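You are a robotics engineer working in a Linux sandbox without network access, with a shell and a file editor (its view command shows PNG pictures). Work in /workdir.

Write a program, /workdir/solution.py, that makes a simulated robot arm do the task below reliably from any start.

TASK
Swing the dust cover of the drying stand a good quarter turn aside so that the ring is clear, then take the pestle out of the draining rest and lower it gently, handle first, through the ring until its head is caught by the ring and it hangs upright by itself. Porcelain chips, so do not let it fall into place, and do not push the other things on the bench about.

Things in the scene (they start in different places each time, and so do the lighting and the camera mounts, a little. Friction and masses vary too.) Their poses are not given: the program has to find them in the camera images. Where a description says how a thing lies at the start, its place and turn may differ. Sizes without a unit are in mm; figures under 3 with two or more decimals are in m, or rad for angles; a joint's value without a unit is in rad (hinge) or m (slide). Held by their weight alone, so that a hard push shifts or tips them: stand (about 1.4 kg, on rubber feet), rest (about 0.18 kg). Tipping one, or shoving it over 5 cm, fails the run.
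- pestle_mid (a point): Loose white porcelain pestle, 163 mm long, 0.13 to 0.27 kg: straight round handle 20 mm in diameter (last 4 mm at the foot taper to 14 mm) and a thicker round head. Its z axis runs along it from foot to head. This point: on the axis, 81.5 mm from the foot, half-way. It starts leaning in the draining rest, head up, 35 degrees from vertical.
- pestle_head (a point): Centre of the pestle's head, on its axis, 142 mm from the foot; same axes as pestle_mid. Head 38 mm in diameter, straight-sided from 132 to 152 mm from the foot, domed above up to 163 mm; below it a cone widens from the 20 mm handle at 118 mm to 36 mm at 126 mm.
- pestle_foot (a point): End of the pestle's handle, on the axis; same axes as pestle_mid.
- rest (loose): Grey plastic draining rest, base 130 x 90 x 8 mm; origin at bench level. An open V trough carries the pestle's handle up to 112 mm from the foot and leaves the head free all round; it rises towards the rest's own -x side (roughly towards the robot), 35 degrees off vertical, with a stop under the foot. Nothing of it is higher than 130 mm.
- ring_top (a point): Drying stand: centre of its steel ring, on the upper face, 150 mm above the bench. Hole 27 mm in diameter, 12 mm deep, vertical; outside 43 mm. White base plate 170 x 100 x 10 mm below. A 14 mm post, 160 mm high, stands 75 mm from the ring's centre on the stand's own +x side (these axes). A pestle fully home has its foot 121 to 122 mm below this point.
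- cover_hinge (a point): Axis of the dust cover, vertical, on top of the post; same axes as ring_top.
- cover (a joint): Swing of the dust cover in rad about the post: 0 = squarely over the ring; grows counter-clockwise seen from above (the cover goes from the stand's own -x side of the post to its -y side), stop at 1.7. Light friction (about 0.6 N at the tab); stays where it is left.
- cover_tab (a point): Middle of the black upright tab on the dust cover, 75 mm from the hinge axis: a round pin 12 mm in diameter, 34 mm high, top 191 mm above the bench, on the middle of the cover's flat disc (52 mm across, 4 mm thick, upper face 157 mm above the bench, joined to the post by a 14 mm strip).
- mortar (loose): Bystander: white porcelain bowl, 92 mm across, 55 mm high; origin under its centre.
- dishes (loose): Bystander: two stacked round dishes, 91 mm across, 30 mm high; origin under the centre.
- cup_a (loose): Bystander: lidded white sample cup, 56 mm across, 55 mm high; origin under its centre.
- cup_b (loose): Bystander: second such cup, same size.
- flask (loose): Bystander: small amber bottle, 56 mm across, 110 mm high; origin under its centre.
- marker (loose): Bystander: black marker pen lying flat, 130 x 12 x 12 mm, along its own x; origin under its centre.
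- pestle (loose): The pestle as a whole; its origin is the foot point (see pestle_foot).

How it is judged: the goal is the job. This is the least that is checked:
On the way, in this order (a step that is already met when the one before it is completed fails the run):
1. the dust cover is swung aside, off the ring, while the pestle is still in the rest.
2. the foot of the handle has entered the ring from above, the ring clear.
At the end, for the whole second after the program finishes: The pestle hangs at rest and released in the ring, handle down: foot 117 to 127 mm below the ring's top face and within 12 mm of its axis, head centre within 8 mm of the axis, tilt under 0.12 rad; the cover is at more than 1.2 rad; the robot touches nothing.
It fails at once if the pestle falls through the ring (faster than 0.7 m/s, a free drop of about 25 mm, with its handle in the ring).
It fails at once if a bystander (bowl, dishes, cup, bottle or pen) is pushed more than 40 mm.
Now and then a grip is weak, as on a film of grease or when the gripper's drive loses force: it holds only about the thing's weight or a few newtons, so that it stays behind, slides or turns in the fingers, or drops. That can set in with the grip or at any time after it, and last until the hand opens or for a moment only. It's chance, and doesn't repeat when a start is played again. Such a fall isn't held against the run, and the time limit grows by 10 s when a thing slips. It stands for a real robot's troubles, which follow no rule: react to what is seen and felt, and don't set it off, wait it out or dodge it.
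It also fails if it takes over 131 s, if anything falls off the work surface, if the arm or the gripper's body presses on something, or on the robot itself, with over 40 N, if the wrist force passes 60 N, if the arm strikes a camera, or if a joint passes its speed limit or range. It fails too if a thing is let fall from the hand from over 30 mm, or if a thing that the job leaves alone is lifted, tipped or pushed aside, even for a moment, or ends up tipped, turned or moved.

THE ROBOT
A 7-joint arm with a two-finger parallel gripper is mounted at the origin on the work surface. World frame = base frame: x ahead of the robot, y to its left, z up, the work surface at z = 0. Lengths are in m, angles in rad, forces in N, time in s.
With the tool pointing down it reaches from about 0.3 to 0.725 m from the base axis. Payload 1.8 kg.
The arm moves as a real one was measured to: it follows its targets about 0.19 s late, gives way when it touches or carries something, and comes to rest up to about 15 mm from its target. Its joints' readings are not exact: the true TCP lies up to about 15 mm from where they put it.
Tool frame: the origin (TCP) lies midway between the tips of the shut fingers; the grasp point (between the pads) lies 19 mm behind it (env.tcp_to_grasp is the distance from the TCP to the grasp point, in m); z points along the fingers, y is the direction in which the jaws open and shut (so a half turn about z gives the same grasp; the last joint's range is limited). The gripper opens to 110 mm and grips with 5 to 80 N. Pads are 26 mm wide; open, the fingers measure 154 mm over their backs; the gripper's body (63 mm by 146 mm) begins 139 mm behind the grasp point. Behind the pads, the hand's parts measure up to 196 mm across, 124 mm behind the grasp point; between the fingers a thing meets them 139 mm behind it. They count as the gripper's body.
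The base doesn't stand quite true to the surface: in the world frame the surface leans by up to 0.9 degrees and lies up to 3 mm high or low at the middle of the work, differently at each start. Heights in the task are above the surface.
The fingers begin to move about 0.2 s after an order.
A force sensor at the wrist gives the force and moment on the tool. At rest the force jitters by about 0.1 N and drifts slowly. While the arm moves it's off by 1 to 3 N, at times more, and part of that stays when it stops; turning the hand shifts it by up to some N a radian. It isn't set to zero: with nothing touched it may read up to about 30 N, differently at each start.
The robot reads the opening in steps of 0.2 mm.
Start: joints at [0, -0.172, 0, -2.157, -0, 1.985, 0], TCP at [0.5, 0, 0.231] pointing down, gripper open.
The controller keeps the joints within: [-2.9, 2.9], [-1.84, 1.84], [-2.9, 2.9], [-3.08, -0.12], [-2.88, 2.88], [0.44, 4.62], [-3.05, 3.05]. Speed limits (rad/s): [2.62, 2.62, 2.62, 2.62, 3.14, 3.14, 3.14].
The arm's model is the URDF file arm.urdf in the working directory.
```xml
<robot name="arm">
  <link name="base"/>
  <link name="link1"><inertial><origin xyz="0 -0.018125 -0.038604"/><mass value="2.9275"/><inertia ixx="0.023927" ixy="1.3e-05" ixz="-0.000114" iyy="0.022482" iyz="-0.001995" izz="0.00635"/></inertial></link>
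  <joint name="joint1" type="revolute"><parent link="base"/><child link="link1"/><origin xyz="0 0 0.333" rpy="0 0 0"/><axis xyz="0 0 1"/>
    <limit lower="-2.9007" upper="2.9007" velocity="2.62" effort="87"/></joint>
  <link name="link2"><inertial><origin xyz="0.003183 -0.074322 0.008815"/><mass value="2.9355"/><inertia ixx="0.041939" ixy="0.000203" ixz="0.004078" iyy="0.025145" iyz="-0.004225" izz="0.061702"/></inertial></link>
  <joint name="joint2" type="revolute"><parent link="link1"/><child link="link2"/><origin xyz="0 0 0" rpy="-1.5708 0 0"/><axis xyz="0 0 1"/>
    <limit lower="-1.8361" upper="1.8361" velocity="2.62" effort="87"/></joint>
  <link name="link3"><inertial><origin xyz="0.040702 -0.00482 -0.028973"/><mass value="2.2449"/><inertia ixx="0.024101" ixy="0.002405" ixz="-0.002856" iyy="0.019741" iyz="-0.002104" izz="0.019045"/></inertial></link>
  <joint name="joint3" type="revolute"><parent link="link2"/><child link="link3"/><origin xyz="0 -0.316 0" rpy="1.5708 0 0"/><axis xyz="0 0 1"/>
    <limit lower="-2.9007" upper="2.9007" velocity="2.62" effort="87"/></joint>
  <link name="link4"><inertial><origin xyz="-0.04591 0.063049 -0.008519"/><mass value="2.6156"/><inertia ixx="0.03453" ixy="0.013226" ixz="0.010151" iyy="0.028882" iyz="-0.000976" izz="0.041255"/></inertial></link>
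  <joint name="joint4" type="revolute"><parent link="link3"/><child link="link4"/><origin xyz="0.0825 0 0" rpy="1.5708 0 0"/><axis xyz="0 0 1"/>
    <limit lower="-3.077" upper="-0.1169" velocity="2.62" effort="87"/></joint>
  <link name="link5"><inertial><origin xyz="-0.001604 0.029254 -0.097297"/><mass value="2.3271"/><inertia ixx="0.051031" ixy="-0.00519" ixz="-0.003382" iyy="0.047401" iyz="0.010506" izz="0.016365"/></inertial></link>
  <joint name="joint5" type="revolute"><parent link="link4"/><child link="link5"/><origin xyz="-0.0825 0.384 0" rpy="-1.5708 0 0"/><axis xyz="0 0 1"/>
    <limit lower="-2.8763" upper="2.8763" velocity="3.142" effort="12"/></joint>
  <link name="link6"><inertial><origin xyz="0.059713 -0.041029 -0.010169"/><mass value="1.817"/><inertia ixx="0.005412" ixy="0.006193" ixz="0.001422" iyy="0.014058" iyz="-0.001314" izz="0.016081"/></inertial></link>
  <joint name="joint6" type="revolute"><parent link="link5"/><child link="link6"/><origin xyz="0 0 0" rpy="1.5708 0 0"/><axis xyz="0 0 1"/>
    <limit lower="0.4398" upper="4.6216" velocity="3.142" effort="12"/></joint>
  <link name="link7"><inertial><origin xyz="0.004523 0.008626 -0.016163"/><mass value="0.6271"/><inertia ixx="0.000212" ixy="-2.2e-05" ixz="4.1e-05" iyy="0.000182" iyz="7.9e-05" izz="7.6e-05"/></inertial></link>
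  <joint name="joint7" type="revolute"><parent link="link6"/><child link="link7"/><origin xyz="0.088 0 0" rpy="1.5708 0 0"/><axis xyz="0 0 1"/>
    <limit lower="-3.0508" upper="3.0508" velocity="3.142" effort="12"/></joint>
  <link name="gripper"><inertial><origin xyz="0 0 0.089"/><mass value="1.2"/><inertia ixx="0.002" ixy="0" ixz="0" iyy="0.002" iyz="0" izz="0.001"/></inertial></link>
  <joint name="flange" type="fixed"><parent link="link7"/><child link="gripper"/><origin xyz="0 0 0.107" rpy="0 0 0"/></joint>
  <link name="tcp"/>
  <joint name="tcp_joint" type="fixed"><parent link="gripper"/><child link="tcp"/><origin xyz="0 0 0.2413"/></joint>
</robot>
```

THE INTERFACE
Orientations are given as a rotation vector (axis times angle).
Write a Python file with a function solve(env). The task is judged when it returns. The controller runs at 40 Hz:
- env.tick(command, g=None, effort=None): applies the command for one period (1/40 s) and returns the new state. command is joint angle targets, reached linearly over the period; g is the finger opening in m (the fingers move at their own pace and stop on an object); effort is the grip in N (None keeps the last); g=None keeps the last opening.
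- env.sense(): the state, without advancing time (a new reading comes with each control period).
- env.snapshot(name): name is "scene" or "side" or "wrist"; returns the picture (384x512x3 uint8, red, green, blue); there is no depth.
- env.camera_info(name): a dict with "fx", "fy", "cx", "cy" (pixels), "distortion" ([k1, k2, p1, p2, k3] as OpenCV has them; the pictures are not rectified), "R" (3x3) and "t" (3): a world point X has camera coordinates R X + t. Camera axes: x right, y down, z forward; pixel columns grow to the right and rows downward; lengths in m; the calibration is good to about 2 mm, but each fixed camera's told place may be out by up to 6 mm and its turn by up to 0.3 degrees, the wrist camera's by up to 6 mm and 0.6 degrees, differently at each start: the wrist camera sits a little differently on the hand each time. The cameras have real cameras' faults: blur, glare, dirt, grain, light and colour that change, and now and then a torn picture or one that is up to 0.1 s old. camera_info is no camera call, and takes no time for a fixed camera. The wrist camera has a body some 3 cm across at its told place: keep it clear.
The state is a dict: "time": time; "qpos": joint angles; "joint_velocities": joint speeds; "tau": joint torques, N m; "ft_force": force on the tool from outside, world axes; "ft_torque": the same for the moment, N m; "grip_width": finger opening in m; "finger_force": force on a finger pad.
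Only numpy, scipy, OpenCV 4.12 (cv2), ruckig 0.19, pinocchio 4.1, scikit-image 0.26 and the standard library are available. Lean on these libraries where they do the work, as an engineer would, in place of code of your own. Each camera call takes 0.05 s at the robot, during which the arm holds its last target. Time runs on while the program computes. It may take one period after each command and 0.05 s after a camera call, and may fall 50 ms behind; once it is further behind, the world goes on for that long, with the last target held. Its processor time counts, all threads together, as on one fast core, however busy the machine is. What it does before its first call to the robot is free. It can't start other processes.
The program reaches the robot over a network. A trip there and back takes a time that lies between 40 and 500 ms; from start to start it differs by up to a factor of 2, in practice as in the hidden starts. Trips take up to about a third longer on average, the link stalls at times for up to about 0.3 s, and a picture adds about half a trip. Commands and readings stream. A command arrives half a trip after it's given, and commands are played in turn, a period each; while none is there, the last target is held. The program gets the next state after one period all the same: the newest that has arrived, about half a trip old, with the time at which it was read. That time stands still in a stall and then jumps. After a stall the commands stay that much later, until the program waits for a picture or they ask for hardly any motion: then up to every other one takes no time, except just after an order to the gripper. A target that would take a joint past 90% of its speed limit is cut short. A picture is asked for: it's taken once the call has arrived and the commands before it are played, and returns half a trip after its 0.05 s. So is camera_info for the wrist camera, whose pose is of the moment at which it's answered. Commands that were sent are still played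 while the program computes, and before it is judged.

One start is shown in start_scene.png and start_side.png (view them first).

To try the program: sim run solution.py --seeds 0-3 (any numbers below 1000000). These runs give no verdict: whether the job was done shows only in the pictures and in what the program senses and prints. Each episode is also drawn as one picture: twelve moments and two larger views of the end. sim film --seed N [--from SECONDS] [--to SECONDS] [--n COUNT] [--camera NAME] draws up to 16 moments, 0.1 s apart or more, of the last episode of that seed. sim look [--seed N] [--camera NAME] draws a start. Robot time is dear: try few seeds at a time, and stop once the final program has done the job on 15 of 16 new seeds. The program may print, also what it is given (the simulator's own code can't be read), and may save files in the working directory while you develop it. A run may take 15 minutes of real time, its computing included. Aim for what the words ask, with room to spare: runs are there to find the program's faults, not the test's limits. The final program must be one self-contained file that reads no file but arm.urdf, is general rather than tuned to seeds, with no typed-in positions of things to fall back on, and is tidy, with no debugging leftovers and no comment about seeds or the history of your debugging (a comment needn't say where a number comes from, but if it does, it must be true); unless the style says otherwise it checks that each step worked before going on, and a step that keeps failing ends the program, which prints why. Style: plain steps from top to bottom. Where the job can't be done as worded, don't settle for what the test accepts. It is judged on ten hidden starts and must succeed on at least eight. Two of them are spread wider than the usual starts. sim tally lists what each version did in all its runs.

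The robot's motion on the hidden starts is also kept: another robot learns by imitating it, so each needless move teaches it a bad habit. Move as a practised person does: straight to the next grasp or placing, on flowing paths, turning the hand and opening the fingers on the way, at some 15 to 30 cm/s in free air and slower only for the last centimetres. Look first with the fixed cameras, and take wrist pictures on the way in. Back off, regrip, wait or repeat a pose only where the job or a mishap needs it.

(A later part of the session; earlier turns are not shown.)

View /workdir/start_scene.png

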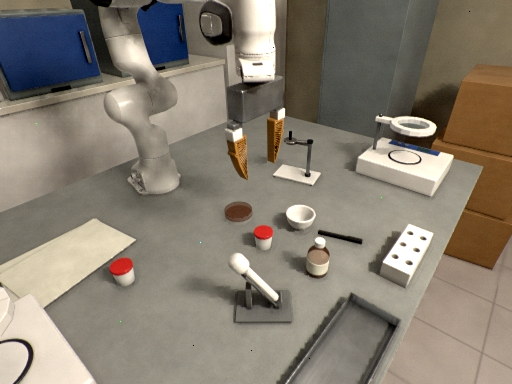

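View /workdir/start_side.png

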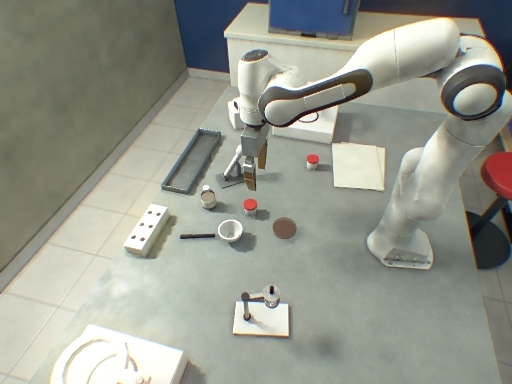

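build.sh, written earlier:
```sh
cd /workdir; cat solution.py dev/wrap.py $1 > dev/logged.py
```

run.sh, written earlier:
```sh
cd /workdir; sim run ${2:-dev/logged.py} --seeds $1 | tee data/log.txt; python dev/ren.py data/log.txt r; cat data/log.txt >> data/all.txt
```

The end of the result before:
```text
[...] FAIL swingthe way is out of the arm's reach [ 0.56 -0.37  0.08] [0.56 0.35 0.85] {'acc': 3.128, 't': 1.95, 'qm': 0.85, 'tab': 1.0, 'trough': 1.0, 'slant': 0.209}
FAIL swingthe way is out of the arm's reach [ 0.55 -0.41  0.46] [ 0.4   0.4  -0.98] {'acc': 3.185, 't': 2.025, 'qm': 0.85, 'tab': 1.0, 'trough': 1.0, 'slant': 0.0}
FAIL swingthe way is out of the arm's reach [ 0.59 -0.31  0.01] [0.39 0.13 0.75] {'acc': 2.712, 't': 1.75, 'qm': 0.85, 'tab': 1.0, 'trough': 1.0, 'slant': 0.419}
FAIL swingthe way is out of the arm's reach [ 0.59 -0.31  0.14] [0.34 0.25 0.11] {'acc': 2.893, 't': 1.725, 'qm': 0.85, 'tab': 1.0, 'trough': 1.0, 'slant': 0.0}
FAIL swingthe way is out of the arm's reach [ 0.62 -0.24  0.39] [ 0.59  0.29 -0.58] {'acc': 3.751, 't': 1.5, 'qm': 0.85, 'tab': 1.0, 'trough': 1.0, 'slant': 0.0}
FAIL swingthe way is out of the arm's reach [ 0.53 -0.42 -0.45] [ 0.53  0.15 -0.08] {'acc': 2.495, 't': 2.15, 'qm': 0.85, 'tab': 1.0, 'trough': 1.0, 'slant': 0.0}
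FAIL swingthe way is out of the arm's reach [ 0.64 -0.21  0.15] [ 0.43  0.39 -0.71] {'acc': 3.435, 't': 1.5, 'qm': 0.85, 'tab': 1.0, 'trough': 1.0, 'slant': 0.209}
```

```bash
cd /workdir && cat -n solution.py | sed -n 1,480p
```

```bash
cd /workdir && cat -n solution.py | sed -n 481,1000p
```

```bash
cd /workdir && cat dev/t13.py; cat dev/build.sh dev/run.sh dev/drop.py; ls dev
```

```text
     1	"""Swing the drying stand's dust cover aside, then hang the pestle in the ring.
     2	
     3	Things are found by fitting their outlines to edges in the pictures: roughly with the fixed cameras,
     4	then finely with the wrist camera on the way in. The steps of the job are at the end of the file.
     5	"""
     6	from collections import namedtuple
     7	from copy import copy
     8	from itertools import product
     9	
    10	import cv2
    11	import numpy as np
    12	import pinocchio as pin
    13	from scipy.ndimage import convolve1d
    14	from scipy.optimize import least_squares
    15	
    16	cv2.setNumThreads(1)
    17	RNG = np.random.default_rng(0)
    18	UP = np.array([0, 0, 1.0])
    19	
    20	
    21	class Failure(Exception):
    22	    """The job cannot go on."""
    23	
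    24	
    25	class Mishap(Exception):
    26	    """A step went wrong and can be tried again."""
    27	
    28	
    29	# ---------------------------------------------------------------- geometry
    30	# A pose is [x, y, z, yaw, pitch, roll]; a frame is a 4 x 4 matrix.
    31	
    32	def turn(yaw, pitch=0.0, roll=0.0):
    33	    return pin.rpy.rpyToMatrix(float(roll), float(pitch), float(yaw))
    34	
    35	
    36	def frame(position, rotation=np.eye(3)):
    37	    T = np.eye(4)
    38	    T[:3, :3], T[:3, 3] = rotation, position
    39	    return T
    40	
    41	
    42	def pose_frame(pose):
    43	    return frame(pose[:3], turn(*pose[3:6]))
    44	
    45	
    46	def shifted(T, by):
    47	    return frame(T[:3, 3] + by, T[:3, :3])
    48	
    49	
    50	def backed(T, distance):
    51	    return shifted(T, distance * T[:3, 2])
    52	
    53	
    54	def transform(T, points):
    55	    return np.asarray(points) @ T[:3, :3].T + T[:3, 3]
    56	
    57	
    58	def error(goal, now):
    59	    return np.r_[goal[:3, 3] - now[:3, 3], pin.log3(goal[:3, :3] @ now[:3, :3].T)]
    60	
    61	
    62	def wrap(angle):
    63	    return (angle + np.pi) % (2 * np.pi) - np.pi
    64	
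    65	
    66	# ---------------------------------------------------------------- shapes
    67	# A model maps a pose to convex parts, the hindmost first. A part is (vertices, shade),
    68	# and the shade says how it looks against what is behind it. Sizes are given in mm.
    69	LIGHT, DARK, EITHER, IVORY, SHADED_IVORY, ORANGE, UNSEEN = range(7)
    70	
    71	RING_HEIGHT, POST_X = 0.150, 0.075
    72	HEAD_AT, HANG_DEPTH = 0.142, 0.1215
    73	REST_LEAN, REST_HEAD = np.radians(35), np.array([-0.0515, 0, 0.148])
    74	LYING_LEAN, LYING_HEIGHT = np.radians(86), 0.019
    75	
    76	
    77	def box(xs, ys, zs):
    78	    return np.array([(x, y, z) for x in xs for y in ys for z in zs]) / 1000
    79	
    80	
    81	def lathe(x, *profile):
    82	    """An upright solid of revolution through (x, 0), from (height, radius) pairs."""
    83	    a = np.linspace(0, 2 * np.pi, 28, endpoint=False)
    84	    return np.vstack([np.c_[x + r * np.cos(a), r * np.sin(a), h + 0 * a] for h, r in profile]) / 1000
    85	
    86	
    87	STAND = [(box((-55, 115), (-50, 50), (-140,)), LIGHT),           # plate
    88	         (lathe(75, (-140, 11), (-134, 11)), DARK),              # collar
    89	         (lathe(75, (-134, 7), (0, 7)), EITHER),                 # post
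    90	         (box((20, 68), (-5, 5), (-11, -1)), EITHER),            # the ring's arm
    91	         (lathe(0, (-12, 21.5), (0, 21.5)), EITHER),             # ring
    92	         (lathe(0, (0, 13.5)), EITHER)]                          # hole
    93	COVER = [(box((-52, 0), (-7, 7), (3, 7)), EITHER),               # strip
    94	         (lathe(-75, (3, 26), (7, 26)), EITHER),                 # disc
    95	         (lathe(0, (3, 11), (13, 11)), DARK),                    # hinge cap
    96	         (lathe(-75, (7, 6), (41, 6)), DARK)]                    # tab
    97	REST = [(box((-69, 69), (-49, 49), (0, 6)), DARK),               # the shadow round the base
    98	        (box((-64.5, 64.5), (-44.5, 44.5), (8,)), LIGHT),        # base
    99	        (box((-39, -30), (-13, 13), (8, 70)), DARK)]             # prop
   100	TROUGH = [(box((-3, 0), (-15.5, 15.5), (-146, -30)), DARK)]
   101	PESTLE = [(lathe(0, (-142, 7), (-138, 9.8), (-24, 9.8)), IVORY),
   102	          (lathe(0, (-24, 9.8), (-16, 17.7), (-10, 18.7), (10, 18.7), (15, 16.7), (19, 10.8), (20.8, 3)), IVORY)]
   103	DISHES = [(lathe(0, (0, 45), (18, 45)), ORANGE)]
   104	MORTAR = [(lathe(0, (0, 22), (25, 38), (55, 46)), EITHER), (lathe(0, (55, 38)), DARK)]
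   105	FLASK = [(lathe(0, (0, 28), (70, 28), (90, 12)), EITHER), (lathe(0, (94, 13), (110, 13)), LIGHT)]
   106	CUP = [(lathe(0, (0, 21), (47, 25)), EITHER), (lathe(0, (47, 28), (55, 28)), ORANGE)]
   107	MARKER = [(box((-65, 65), (-6, 6), (2, 10)), DARK)]
   108	FINGER = [(0.3, 2), (1.2, 2), (15.3, 27), (26.3, 52), (34, 77), (38.3, 102), (38.3, 127), (0.3, 127)]
   109	
   110	
   111	def placed(T, parts, shade=None):
   112	    return [(transform(T, vertices), own if shade is None else shade) for vertices, own in parts]
   113	
   114	
   115	def vertices_of(parts):
   116	    return np.vstack([vertices for vertices, _ in parts])
   117	
   118	
   119	def stand_model(pose):
   120	    """Origin at the ring's top; pose[6] is the cover's swing."""
   121	    T = pose_frame(pose)
   122	    return placed(T, STAND) + placed(T @ frame([POST_X, 0, 0], turn(pose[6])), COVER)
   123	
   124	
   125	def pestle_model(pose):
   126	    """Origin at the head's centre, z from foot to head."""
   127	    return placed(pose_frame(pose), PESTLE, SHADED_IVORY)
   128	
   129	
   130	def rest_frame(pose):
   131	    return pose_frame(pose) @ np.linalg.inv(frame(REST_HEAD, turn(0, -REST_LEAN)))
   132	
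   133	
   134	def rest_model(pose):
   135	    """The pestle at this pose with the rest under it."""
   136	    return placed(rest_frame(pose), REST) + placed(pose_frame(pose), TROUGH + PESTLE)
   137	
   138	
   139	def gripper_parts(opening):
   140	    """The fingers and the front of the gripper's body, in the hand's frame."""
   141	    fingers = [np.array([(x, side * (500 * opening + y), z) for x in (-12.6, 12.6) for y, z in FINGER]) / 1000
   142	               for side in (-1, 1)]
   143	    return [(finger, ORANGE) for finger in fingers] + [(box((-34, 34), (-100, 100), (172,)), UNSEEN)]
   144	
   145	
   146	# ---------------------------------------------------------------- vision
   147	BINS = 16
   148	LOBES = np.cos(2 * np.pi * (np.arange(256) / 256 - np.arange(BINS)[:, None] / BINS))
   149	LOBES = (255 * np.maximum(LOBES, 0) ** 8).astype(np.uint8)
   150	# For brightness and for yellowness: the shades that rise, and those that fall, going into a part.
   151	CONTRASTS = [((LIGHT, EITHER, IVORY, SHADED_IVORY), (DARK, EITHER, SHADED_IVORY)), ((IVORY, SHADED_IVORY, ORANGE), ())]
   152	
   153	
   154	class View:
   155	    """A rectified picture's edges and its camera's frame, whose aim may be out by about `slack` pixels."""
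   156	
   157	    def __init__(self, picture, info, camera, slack=0.0):
   158	        self.K = np.array([[info["fx"], 0, info["cx"]], [0, info["fy"], info["cy"]], [0, 0, 1]])
   159	        self.camera, self.slack, self.blockers = camera, slack, []
   160	        self.height, self.width = picture.shape[:2]
   161	        source = cv2.initUndistortRectifyMap(self.K, np.asarray(info["distortion"]), None, self.K,
   162	                                             (self.width, self.height), cv2.CV_32FC1)
   163	        self.rgb = cv2.remap(picture.astype(np.float32), *source, cv2.INTER_LINEAR, borderMode=cv2.BORDER_REPLICATE)
   164	        red, green, blue = cv2.split(self.rgb + 1)
   165	        grey, warm = (red + green + blue) / 3, (red + green) / 2
   166	        yellow = warm / np.median((warm / blue)[60:300:4, 100:400:4]) - blue
   167	        level = cv2.blur(grey, (61, 61)) + 10
   168	        self.channels, maps = [], []
   169	        for value, blur, floor in ((grey, 0.8, 0.008), (yellow, 1.0, 0.003)):
   170	            value = cv2.GaussianBlur(value / level, (0, 0), blur)
   171	            gx, gy = (cv2.Sobel(value, cv2.CV_32F, *order, scale=1 / 8) for order in ((1, 0), (0, 1)))
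   172	            size, angle = cv2.cartToPolar(gx, gy)
   173	            knee = floor + 2 * np.median(size[::4, ::4])
   174	            self.channels.append((gx, gy, knee))
   175	            strength = (255 * size ** 2 / (size ** 2 + knee ** 2)).astype(np.uint8)
   176	            angle = (angle * (255.9 / (2 * np.pi))).astype(np.uint8)
   177	            directed = [cv2.multiply(strength, cv2.LUT(angle, lobe), scale=1 / 255) for lobe in LOBES]
   178	            maps.append(np.array([cv2.blur(cv2.dilate(edges, np.ones((3, 3))), (3, 3)) for edges in directed]))
   179	        # One map per shade and edge direction, widened so that a rough pose scores too.
   180	        light, yellow = maps
   181	        dark = np.roll(light, BINS // 2, 0)
   182	        either = np.maximum(light, dark)
   183	        self.maps = np.vstack([light, dark, either, np.maximum(light, yellow), np.maximum(either, yellow), yellow])
   184	        self.maps[:, [0, -1], :] = self.maps[:, :, [0, -1]] = 0
   185	
   186	    def homogeneous(self, points):
   187	        return (points - self.camera[:3, 3]) @ (self.K @ self.camera[:3, :3].T).T
   188	
   189	    def project(self, points):
   190	        h = self.homogeneous(points)
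   191	        return h[..., :2] / np.maximum(h[..., 2:], 0.01)
   192	
   193	    def hide(self, parts):
   194	        """Leave what lies behind these parts out of the search and the fits."""
   195	        self.blockers = self.blockers + [(vertices, UNSEEN) for vertices, _ in parts]
   196	        free = np.ones((self.height, self.width), np.uint8)
   197	        for vertices, _ in parts:
   198	            cv2.fillConvexPoly(free, cv2.convexHull(np.rint(self.project(vertices)).astype(np.int32)), 0)
   199	        self.maps *= cv2.erode(free, np.ones((3, 3)))
   200	
   201	    def outline(self, parts, spacing, in_sight=True):
   202	        """Samples along the parts' outlines: a function from all vertices to them, inward normals, shades."""
   203	        parts = parts + self.blockers * in_sight
   204	        pixels = self.project(vertices_of(parts))
   205	        rows, start = np.zeros((0, 8)), 0
   206	        for vertices, shade in parts:
   207	            a = start + cv2.convexHull(pixels[start:start + len(vertices)].astype(np.float32), returnPoints=False)[:, 0]
   208	            b, start = np.append(a[1:], a[0]), start + len(vertices)
   209	            side = pixels[b] - pixels[a]
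   210	            length = np.hypot(*side.T) + 1e-9
   211	            normal = side[:, ::-1] * [-1, 1] / length[:, None]
   212	            rows = rows[(rows[:, 6:] @ normal.T - (pixels[a] * normal).sum(1)).min(1) < -1]
   213	            if shade != UNSEEN:
   214	                ends = np.cumsum(length)
   215	                along = np.arange(spacing / 2, ends[-1], spacing)
   216	                k = np.searchsorted(ends, along)
   217	                f = 1 - (ends[k] - along) / length[k]
   218	                at = pixels[a[k]] + f[:, None] * side[k]
   219	                rows = np.vstack([rows, np.column_stack([a[k], b[k], f, normal[k], np.full(len(k), shade), at])])
   220	        if in_sight:
   221	            rows = rows[((rows[:, 6:] > 4) & (rows[:, 6:] < [self.width - 5, self.height - 5])).all(1)]
   222	        a, b, f = rows[:, 0].astype(int), rows[:, 1].astype(int), rows[:, 2:3]
   223	        return (lambda v: v[..., a, :] * (1 - f) + v[..., b, :] * f), rows[:, 3:5], rows[:, 5]
   224	
   225	    def rough_score(self, u, v, normals, shades):
   226	        """Summed edge evidence for each row of pixel positions."""
   227	        bins = np.rint(np.arctan2(normals[:, 1], normals[:, 0]) * BINS / (2 * np.pi))
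   228	        bins = (bins % BINS + shades * BINS).astype(np.int32)
   229	        u = np.clip((u + 0.5).astype(np.int32), 0, self.width - 1)
   230	        v = np.clip((v + 0.5).astype(np.int32), 0, self.height - 1)
   231	        return self.maps.take((bins * self.height + v) * self.width + u).sum(-1) / 255
   232	
   233	    def edges_near(self, pixels, normals, shades):
   234	        """Edges across each sample, as offsets along its normal and strengths (0 where there is none)."""
   235	        steps = np.arange(-5, 5.1, 0.5)
   236	        at = (pixels[:, None] + steps[:, None] * normals[:, None]).astype(np.float32)
   237	        offsets, strengths = [], []
   238	        for (gx, gy, knee), (rising, falling) in zip(self.channels, CONTRASTS):
   239	            gx, gy = (cv2.remap(g, at[..., 0], at[..., 1], cv2.INTER_CUBIC) for g in (gx, gy))
   240	            g = gx * normals[:, :1] + gy * normals[:, 1:]
   241	            g = np.maximum(g * np.isin(shades, rising)[:, None], -g * np.isin(shades, falling)[:, None])
   242	            left, mid, right = g[:, :-2], g[:, 1:-1], g[:, 2:]
   243	            peak = (mid > left) & (mid >= right) & (mid > 0)
   244	            aligned = (mid ** 2 / ((gx ** 2 + gy ** 2)[:, 1:-1] + 1e-12)) ** 2
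   245	            offsets.append(steps[1:-1] + 0.25 * (right - left) / np.where(peak, 2 * mid - left - right, np.inf))
   246	            strengths.append(peak * aligned * mid ** 2 / (mid ** 2 + knee ** 2))
   247	        return np.hstack(offsets), np.hstack(strengths)
   248	
   249	    def support(self, parts):
   250	        """The share of these parts' outline that lies on edges."""
   251	        sample, normals, shades = self.outline(parts, 2)
   252	        if not len(shades):
   253	            return 0.0
   254	        offset, strength = self.edges_near(self.project(sample(vertices_of(parts))), normals, shades)
   255	        return (strength * np.exp(-0.5 * offset ** 2)).max(1).sum() / (len(shades) + 10)
   256	
   257	
   258	def fit(model, guess, sigma, views):
   259	    """The pose near `guess` (uncertain by `sigma`) whose outline best lies on the views' edges,
   260	    and the share of the outline that does."""
   261	    guess, sigma, n = np.array(guess, float), np.array(sigma, float), len(guess)
   262	    z = np.zeros(n + 2 * len(views))  # the pose's and the views' deviations, in sigmas
   263	
   264	    def linearised(spacing):
   265	        pose = guess + sigma * z[:n]
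   266	        parts = model(pose)
   267	        vertices = np.array([vertices_of(parts)] + [vertices_of(model(pose + 0.01 * d)) for d in np.diag(sigma)])
   268	        for view, i in zip(views, range(n, len(z), 2)):
   269	            sample, normals, shades = view.outline(parts, spacing)
   270	            if len(shades):
   271	                pixels = view.project(sample(vertices))
   272	                J = np.zeros((len(z),) + normals.shape, np.float32)
   273	                J[:n] = (pixels[1:] - pixels[0]) / 0.01
   274	                J[i, :, 0] = J[i + 1, :, 1] = view.slack
   275	                yield view, (pixels[0] + view.slack * z[i:i + 2]).astype(np.float32), J, normals, shades
   276	
   277	    # A random search that closes in on the best tries.
   278	    seen, tries = list(linearised(6)), RNG.normal(size=(2500, len(z)))
   279	    for spread in (0.3, 0.2, 0.12, 0.06):
   280	        score = -0.5 * (tries ** 2).sum(1)
   281	        for view, pixels, J, normals, shades in seen:
   282	            u, v = (pixels[:, k] + tries.astype(np.float32) @ J[..., k] for k in (0, 1))
   283	            score += view.rough_score(u, v, normals, shades)
   284	        best = tries[np.argsort(-score)[:25]]
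   285	        tries = np.vstack([best, np.repeat(best, 24, 0) + spread * RNG.normal(size=(600, len(z)))])
   286	    z = best[0]
   287	
   288	    # Least squares on the edges nearby, with ever less heed to those further off.
   289	    for widths in ((2.0, 1.6, 1.3, 1.0), (1.0, 0.8, 0.7, 0.7, 0.7)):
   290	        seen = [((J * normals).sum(2).T, *view.edges_near(pixels, normals, shades))
   291	                for view, pixels, J, normals, shades in linearised(2)]
   292	        step = np.zeros(len(z))
   293	        for width in widths:
   294	            H, g, share = np.eye(len(z)), -z, 0.0
   295	            for J, offset, strength in seen:
   296	                match = strength * np.exp(-0.5 * ((offset - (J @ step)[:, None]) / width) ** 2)
   297	                weight = match / (match.sum(1, keepdims=True) + 0.25) / (2 * width) ** 2
   298	                H, g = H + J.T * weight.sum(1) @ J, g + J.T @ (weight * offset).sum(1)
   299	                share += match.max(1).sum() / (len(J) + 25) / len(views)
   300	            step = np.linalg.solve(H, g)
   301	        z = z + step
   302	    return guess + sigma * z[:n], share
   303	
   304	
   305	def find(model, poses, sigma, views, keep=4):
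   306	    """Slide the model, in each of `poses`, over the bench within reach. Returns fits of the best places, best first."""
   307	    cell = np.mgrid[-0.095:0.1:0.01, -0.095:0.1:0.01, 0:1].reshape(3, -1).T
   308	    shifts = [view.homogeneous(cell + view.camera[:3, 3]).T[:, :, None].astype(np.float32) for view in views]
   309	    places = []
   310	    for pose in poses:
   311	        parts = model(pose)
   312	        for tile in np.mgrid[0.3:0.71:0.2, -0.4:0.41:0.2, 0:1].reshape(3, -1).T:
   313	            here, score = placed(frame(tile), parts), 0
   314	            for view, shift in zip(views, shifts):
   315	                sample, normals, shades = view.outline(here, 7, in_sight=False)
   316	                u, v, w = view.homogeneous(sample(vertices_of(here))).T[:, None, :].astype(np.float32) + shift
   317	                w = np.maximum(w, 0.01)
   318	                score = score + view.rough_score(u / w, v / w, normals, shades) / (len(shades) + 10)
   319	            places.append((score.max(), np.r_[pose[:3] + tile + cell[score.argmax()], pose[3:]]))
   320	    chosen = []
   321	    for _, place in sorted(places, key=lambda p: -p[0]):
   322	        if len(chosen) < keep and all(np.linalg.norm((place - c)[:4] / [0.03, 0.03, 0.02, 0.5]) > 1 for c in chosen):
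   323	            chosen.append(place)
   324	    return sorted((fit(model, place, sigma, views) for place in chosen), key=lambda f: -f[1])
   325	
   326	
   327	class Cameras:
   328	    def __init__(self, env, arm):
   329	        self.env, self.arm = env, arm
   330	        self.info = {name: env.camera_info(name) for name in ("scene", "side", "wrist")}
   331	        self.frames = {name: np.linalg.inv(frame(info["t"], info["R"])) for name, info in self.info.items()}
   332	        self.mount = np.linalg.inv(hand_at(arm.q - READING_ERROR)) @ self.frames.pop("wrist")
   333	
   334	    def view(self, name, picture, camera, slack):
   335	        view = View(picture, self.info[name], camera, slack)
   336	        view.hide(placed(self.arm.hand, gripper_parts(self.arm.width)))
   337	        return view
   338	
   339	    def fixed(self, name):
   340	        return self.view(name, self.env.snapshot(name), self.frames[name], 1.2)
   341	
   342	    def both(self):
   343	        return [self.fixed(name) for name in self.frames]
   344	
   345	    def nearest_first(self, point):
   346	        return sorted(self.frames, key=lambda name: np.linalg.norm(self.frames[name][:2, 3] - point[:2]))
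   347	
   348	    def wrist(self, slack=0.0):
   349	        self.arm.wait(0.2)
   350	        picture = self.env.snapshot("wrist")
   351	        self.arm.rebase()
   352	        return self.view("wrist", picture, self.arm.hand @ self.mount, slack)
   353	
   354	    def calibrate_wrist(self):
   355	        """Correct the wrist camera's mount from where it sees the fingers."""
   356	        parts = placed(np.linalg.inv(self.mount), gripper_parts(self.arm.width))
   357	        for _ in range(3):
   358	            view = View(self.env.snapshot("wrist"), self.info["wrist"], np.eye(4))
   359	            pose, share = fit(lambda p: placed(pose_frame(p), parts), np.zeros(6), [0.003] * 3 + [0.004] * 3, [view])
   360	            if share > 0.3:
   361	                self.mount = self.mount @ np.linalg.inv(pose_frame(pose))
   362	                return
   363	        raise Failure("the wrist camera does not show the fingers")
   364	
   365	    def refine(self, what, model, guess, sigma, need):
   366	        """A thing's pose from a wrist picture."""
   367	        for widen in (1.0, 1.4, 1.8):
   368	            pose, share = fit(model, guess, widen * np.array(sigma), [self.wrist()])
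   369	            if share > need:
   370	                return pose
   371	        raise Mishap(f"the wrist camera does not show the {what} where it should be")
   372	
   373	
   374	# ---------------------------------------------------------------- arm
   375	# The hand's frame sits at the TCP with z from the fingertips to the wrist: it is upright when pointing down.
   376	DT = 1 / 40
   377	ROBOT = pin.buildModelFromUrdf("arm.urdf")
   378	ROBOT.armature[:] = [0.25, 0.25, 0.2, 0.16, 0.08, 0.03, 0.04]
   379	DATA = ROBOT.createData()
   380	TCP, FLANGE = ROBOT.getFrameId("tcp"), ROBOT.getFrameId("gripper")
   381	LOW, HIGH = ROBOT.lowerPositionLimit + 0.07, ROBOT.upperPositionLimit - 0.07
   382	FAST, CAREFUL, SLOW, TOUCH = 0.27, 0.12, 0.035, 0.009
   383	JOINT_SPEEDS = 0.55 * ROBOT.velocityLimit
   384	# True joint angles less their readings: the part that is the same at every start.
   385	READING_ERROR = np.array([0.001, 0.002, 0.003, -0.002, 0.026, -0.010, -0.004])
   386	# The servos act as springs and dampers (per joint, and at the flange) against dry friction and a little sag.
   387	SPRINGS = np.diag([40, 30, 50, 25, 35, 25, 10]), np.diag([400] * 3 + [15] * 3)
   388	DAMPERS = np.diag([4.9, 6.75, 5.6, 5.8, 3.55, 2.5, 1.1]), np.diag([37] * 3 + [2] * 3)
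   389	FRICTION = np.array([0.62, 1.05, 0.55, 0.80, 0.89, 0.62, 0.41])
   390	SAG = np.array([0.07, -0.87, 0.18, 0.72, 0.07, 0.08, -0.03])
   391	
   392	# Legs of a path: a straight line to a hand frame, or an arch through free air to a posture.
   393	# The fingers are told their opening as the leg begins.
   394	Line = namedtuple("Line", "goal speed opening", defaults=[None])
   395	Arch = namedtuple("Arch", "joints height opening", defaults=[None])
   396	
   397	
   398	def hand_at(q):
   399	    pin.framesForwardKinematics(ROBOT, DATA, q + READING_ERROR)
   400	    return DATA.oMf[TCP].homogeneous * [1, -1, -1, 1]
   401	
   402	
   403	def jacobian(q, link=TCP):
   404	    return pin.computeFrameJacobian(ROBOT, DATA, q + READING_ERROR, link, pin.LOCAL_WORLD_ALIGNED)
   405	
   406	
   407	def nudge(q, goal, rows=6):
   408	    """The joints nearest to q that put the hand at a goal close by (rows=3: at its position only)."""
   409	    for _ in range(5):
   410	        J = jacobian(q)[:rows]
   411	        q = np.clip(q + J.T @ np.linalg.solve(J @ J.T + 1e-4 * np.eye(rows), error(goal, hand_at(q))[:rows]), LOW, HIGH)
   412	    return q
   413	
   414	
   415	def strain(q):
   416	    """How awkward a posture is: near a joint's limit, stretched, or with the elbow or wrist swung out."""
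   417	    cramped = np.maximum(0.25 - np.minimum(q - LOW, HIGH - q), 0)
   418	    beyond = np.maximum([q[3] + 1.15, abs(q[4]) - 1.4, q[5] - 2.7], 0)
   419	    return np.r_[8 * cramped, 6 * beyond, q[2], 0.4 * q[4]]
   420	
   421	
   422	def posture(goal):
   423	    """Comfortable joints for a hand frame, and their cost (infinite if it is out of reach)."""
   424	    bearing = np.arctan2(goal[1, 3], goal[0, 3])
   425	    twist = wrap(bearing - np.arctan2(goal[1, 0] - goal[0, 1], goal[0, 0] + goal[1, 1]))
   426	    start = np.clip([bearing, 0, 0, -2.1, 0, 2.1, twist], LOW, HIGH)
   427	    weights = np.repeat([100, 30], 3)
   428	    best = least_squares(lambda q: np.r_[weights * error(goal, hand_at(q)), strain(q)], start,
   429	                         method="lm", max_nfev=160, ftol=1e-2)
   430	    q = nudge(best.x, goal)
   431	    return q, (strain(q) ** 2).sum() if abs(error(goal, hand_at(q))).max() < 0.002 else np.inf
   432	
   433	
   434	def line_knots(q, goal):
   435	    start = hand_at(q)
   436	    way = error(goal, start)
   437	    count = int(max(np.linalg.norm(way[:3]) / 0.01, np.linalg.norm(way[3:]) / 0.05)) + 1
   438	    for s in np.arange(1, count + 1) / count:
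   439	        target = frame(start[:3, 3] + s * way[:3], pin.exp3(s * way[3:]) @ start[:3, :3])
   440	        q = nudge(q, target)
   441	        if np.linalg.norm(error(target, hand_at(q))[:3]) > 0.004:
   442	            raise Mishap("the way is out of the arm's reach")
   443	        yield q
   444	
   445	
   446	def arch_knots(q, joints, height):
   447	    """The TCP follows a Bezier curve drawn towards `height`, while the joints turn the hand on the way."""
   448	    start, end = hand_at(q)[:3, 3], hand_at(joints)[:3, 3]
   449	    for t in np.linspace(0, 1, 41)[1:]:
   450	        s = t * t * (3 - 2 * t)
   451	        z = (1 - t) ** 3 * start[2] + 3 * t * (1 - t) * height + t ** 3 * end[2]
   452	        yield nudge(q + s * (joints - q), frame(np.r_[(start + s * (end - start))[:2], z]), rows=3)
   453	
   454	
   455	class Arm:
   456	    """Follows smooth paths. The servos' lag and friction are fed forward, so the joints keep close to them."""
   457	
   458	    def __init__(self, env):
   459	        self.env, self.state = env, env.sense()
   460	        self.command = np.array(self.state["qpos"])
   461	        self.opening, self.effort, self.load = self.width, None, 0.0
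   462	        self.force, self.grip = np.array(self.state["ft_force"]), 0.0
   463	        self.relax()
   464	        self.drag = np.clip(-SAG / FRICTION, -1, 1)
   465	
   466	    @property
   467	    def hand(self):
   468	        return hand_at(np.array(self.state["qpos"]))
   469	
   470	    @property
   471	    def width(self):
   472	        return self.state["grip_width"]
   473	
   474	    @property
   475	    def holding(self):
   476	        return self.load > 0 and self.width > self.grip - 0.009
   477	
   478	    def gains(self, pair):
   479	        J = jacobian(self.q, FLANGE)
   480	        return pair[0] + J.T @ pair[1] @ J
```

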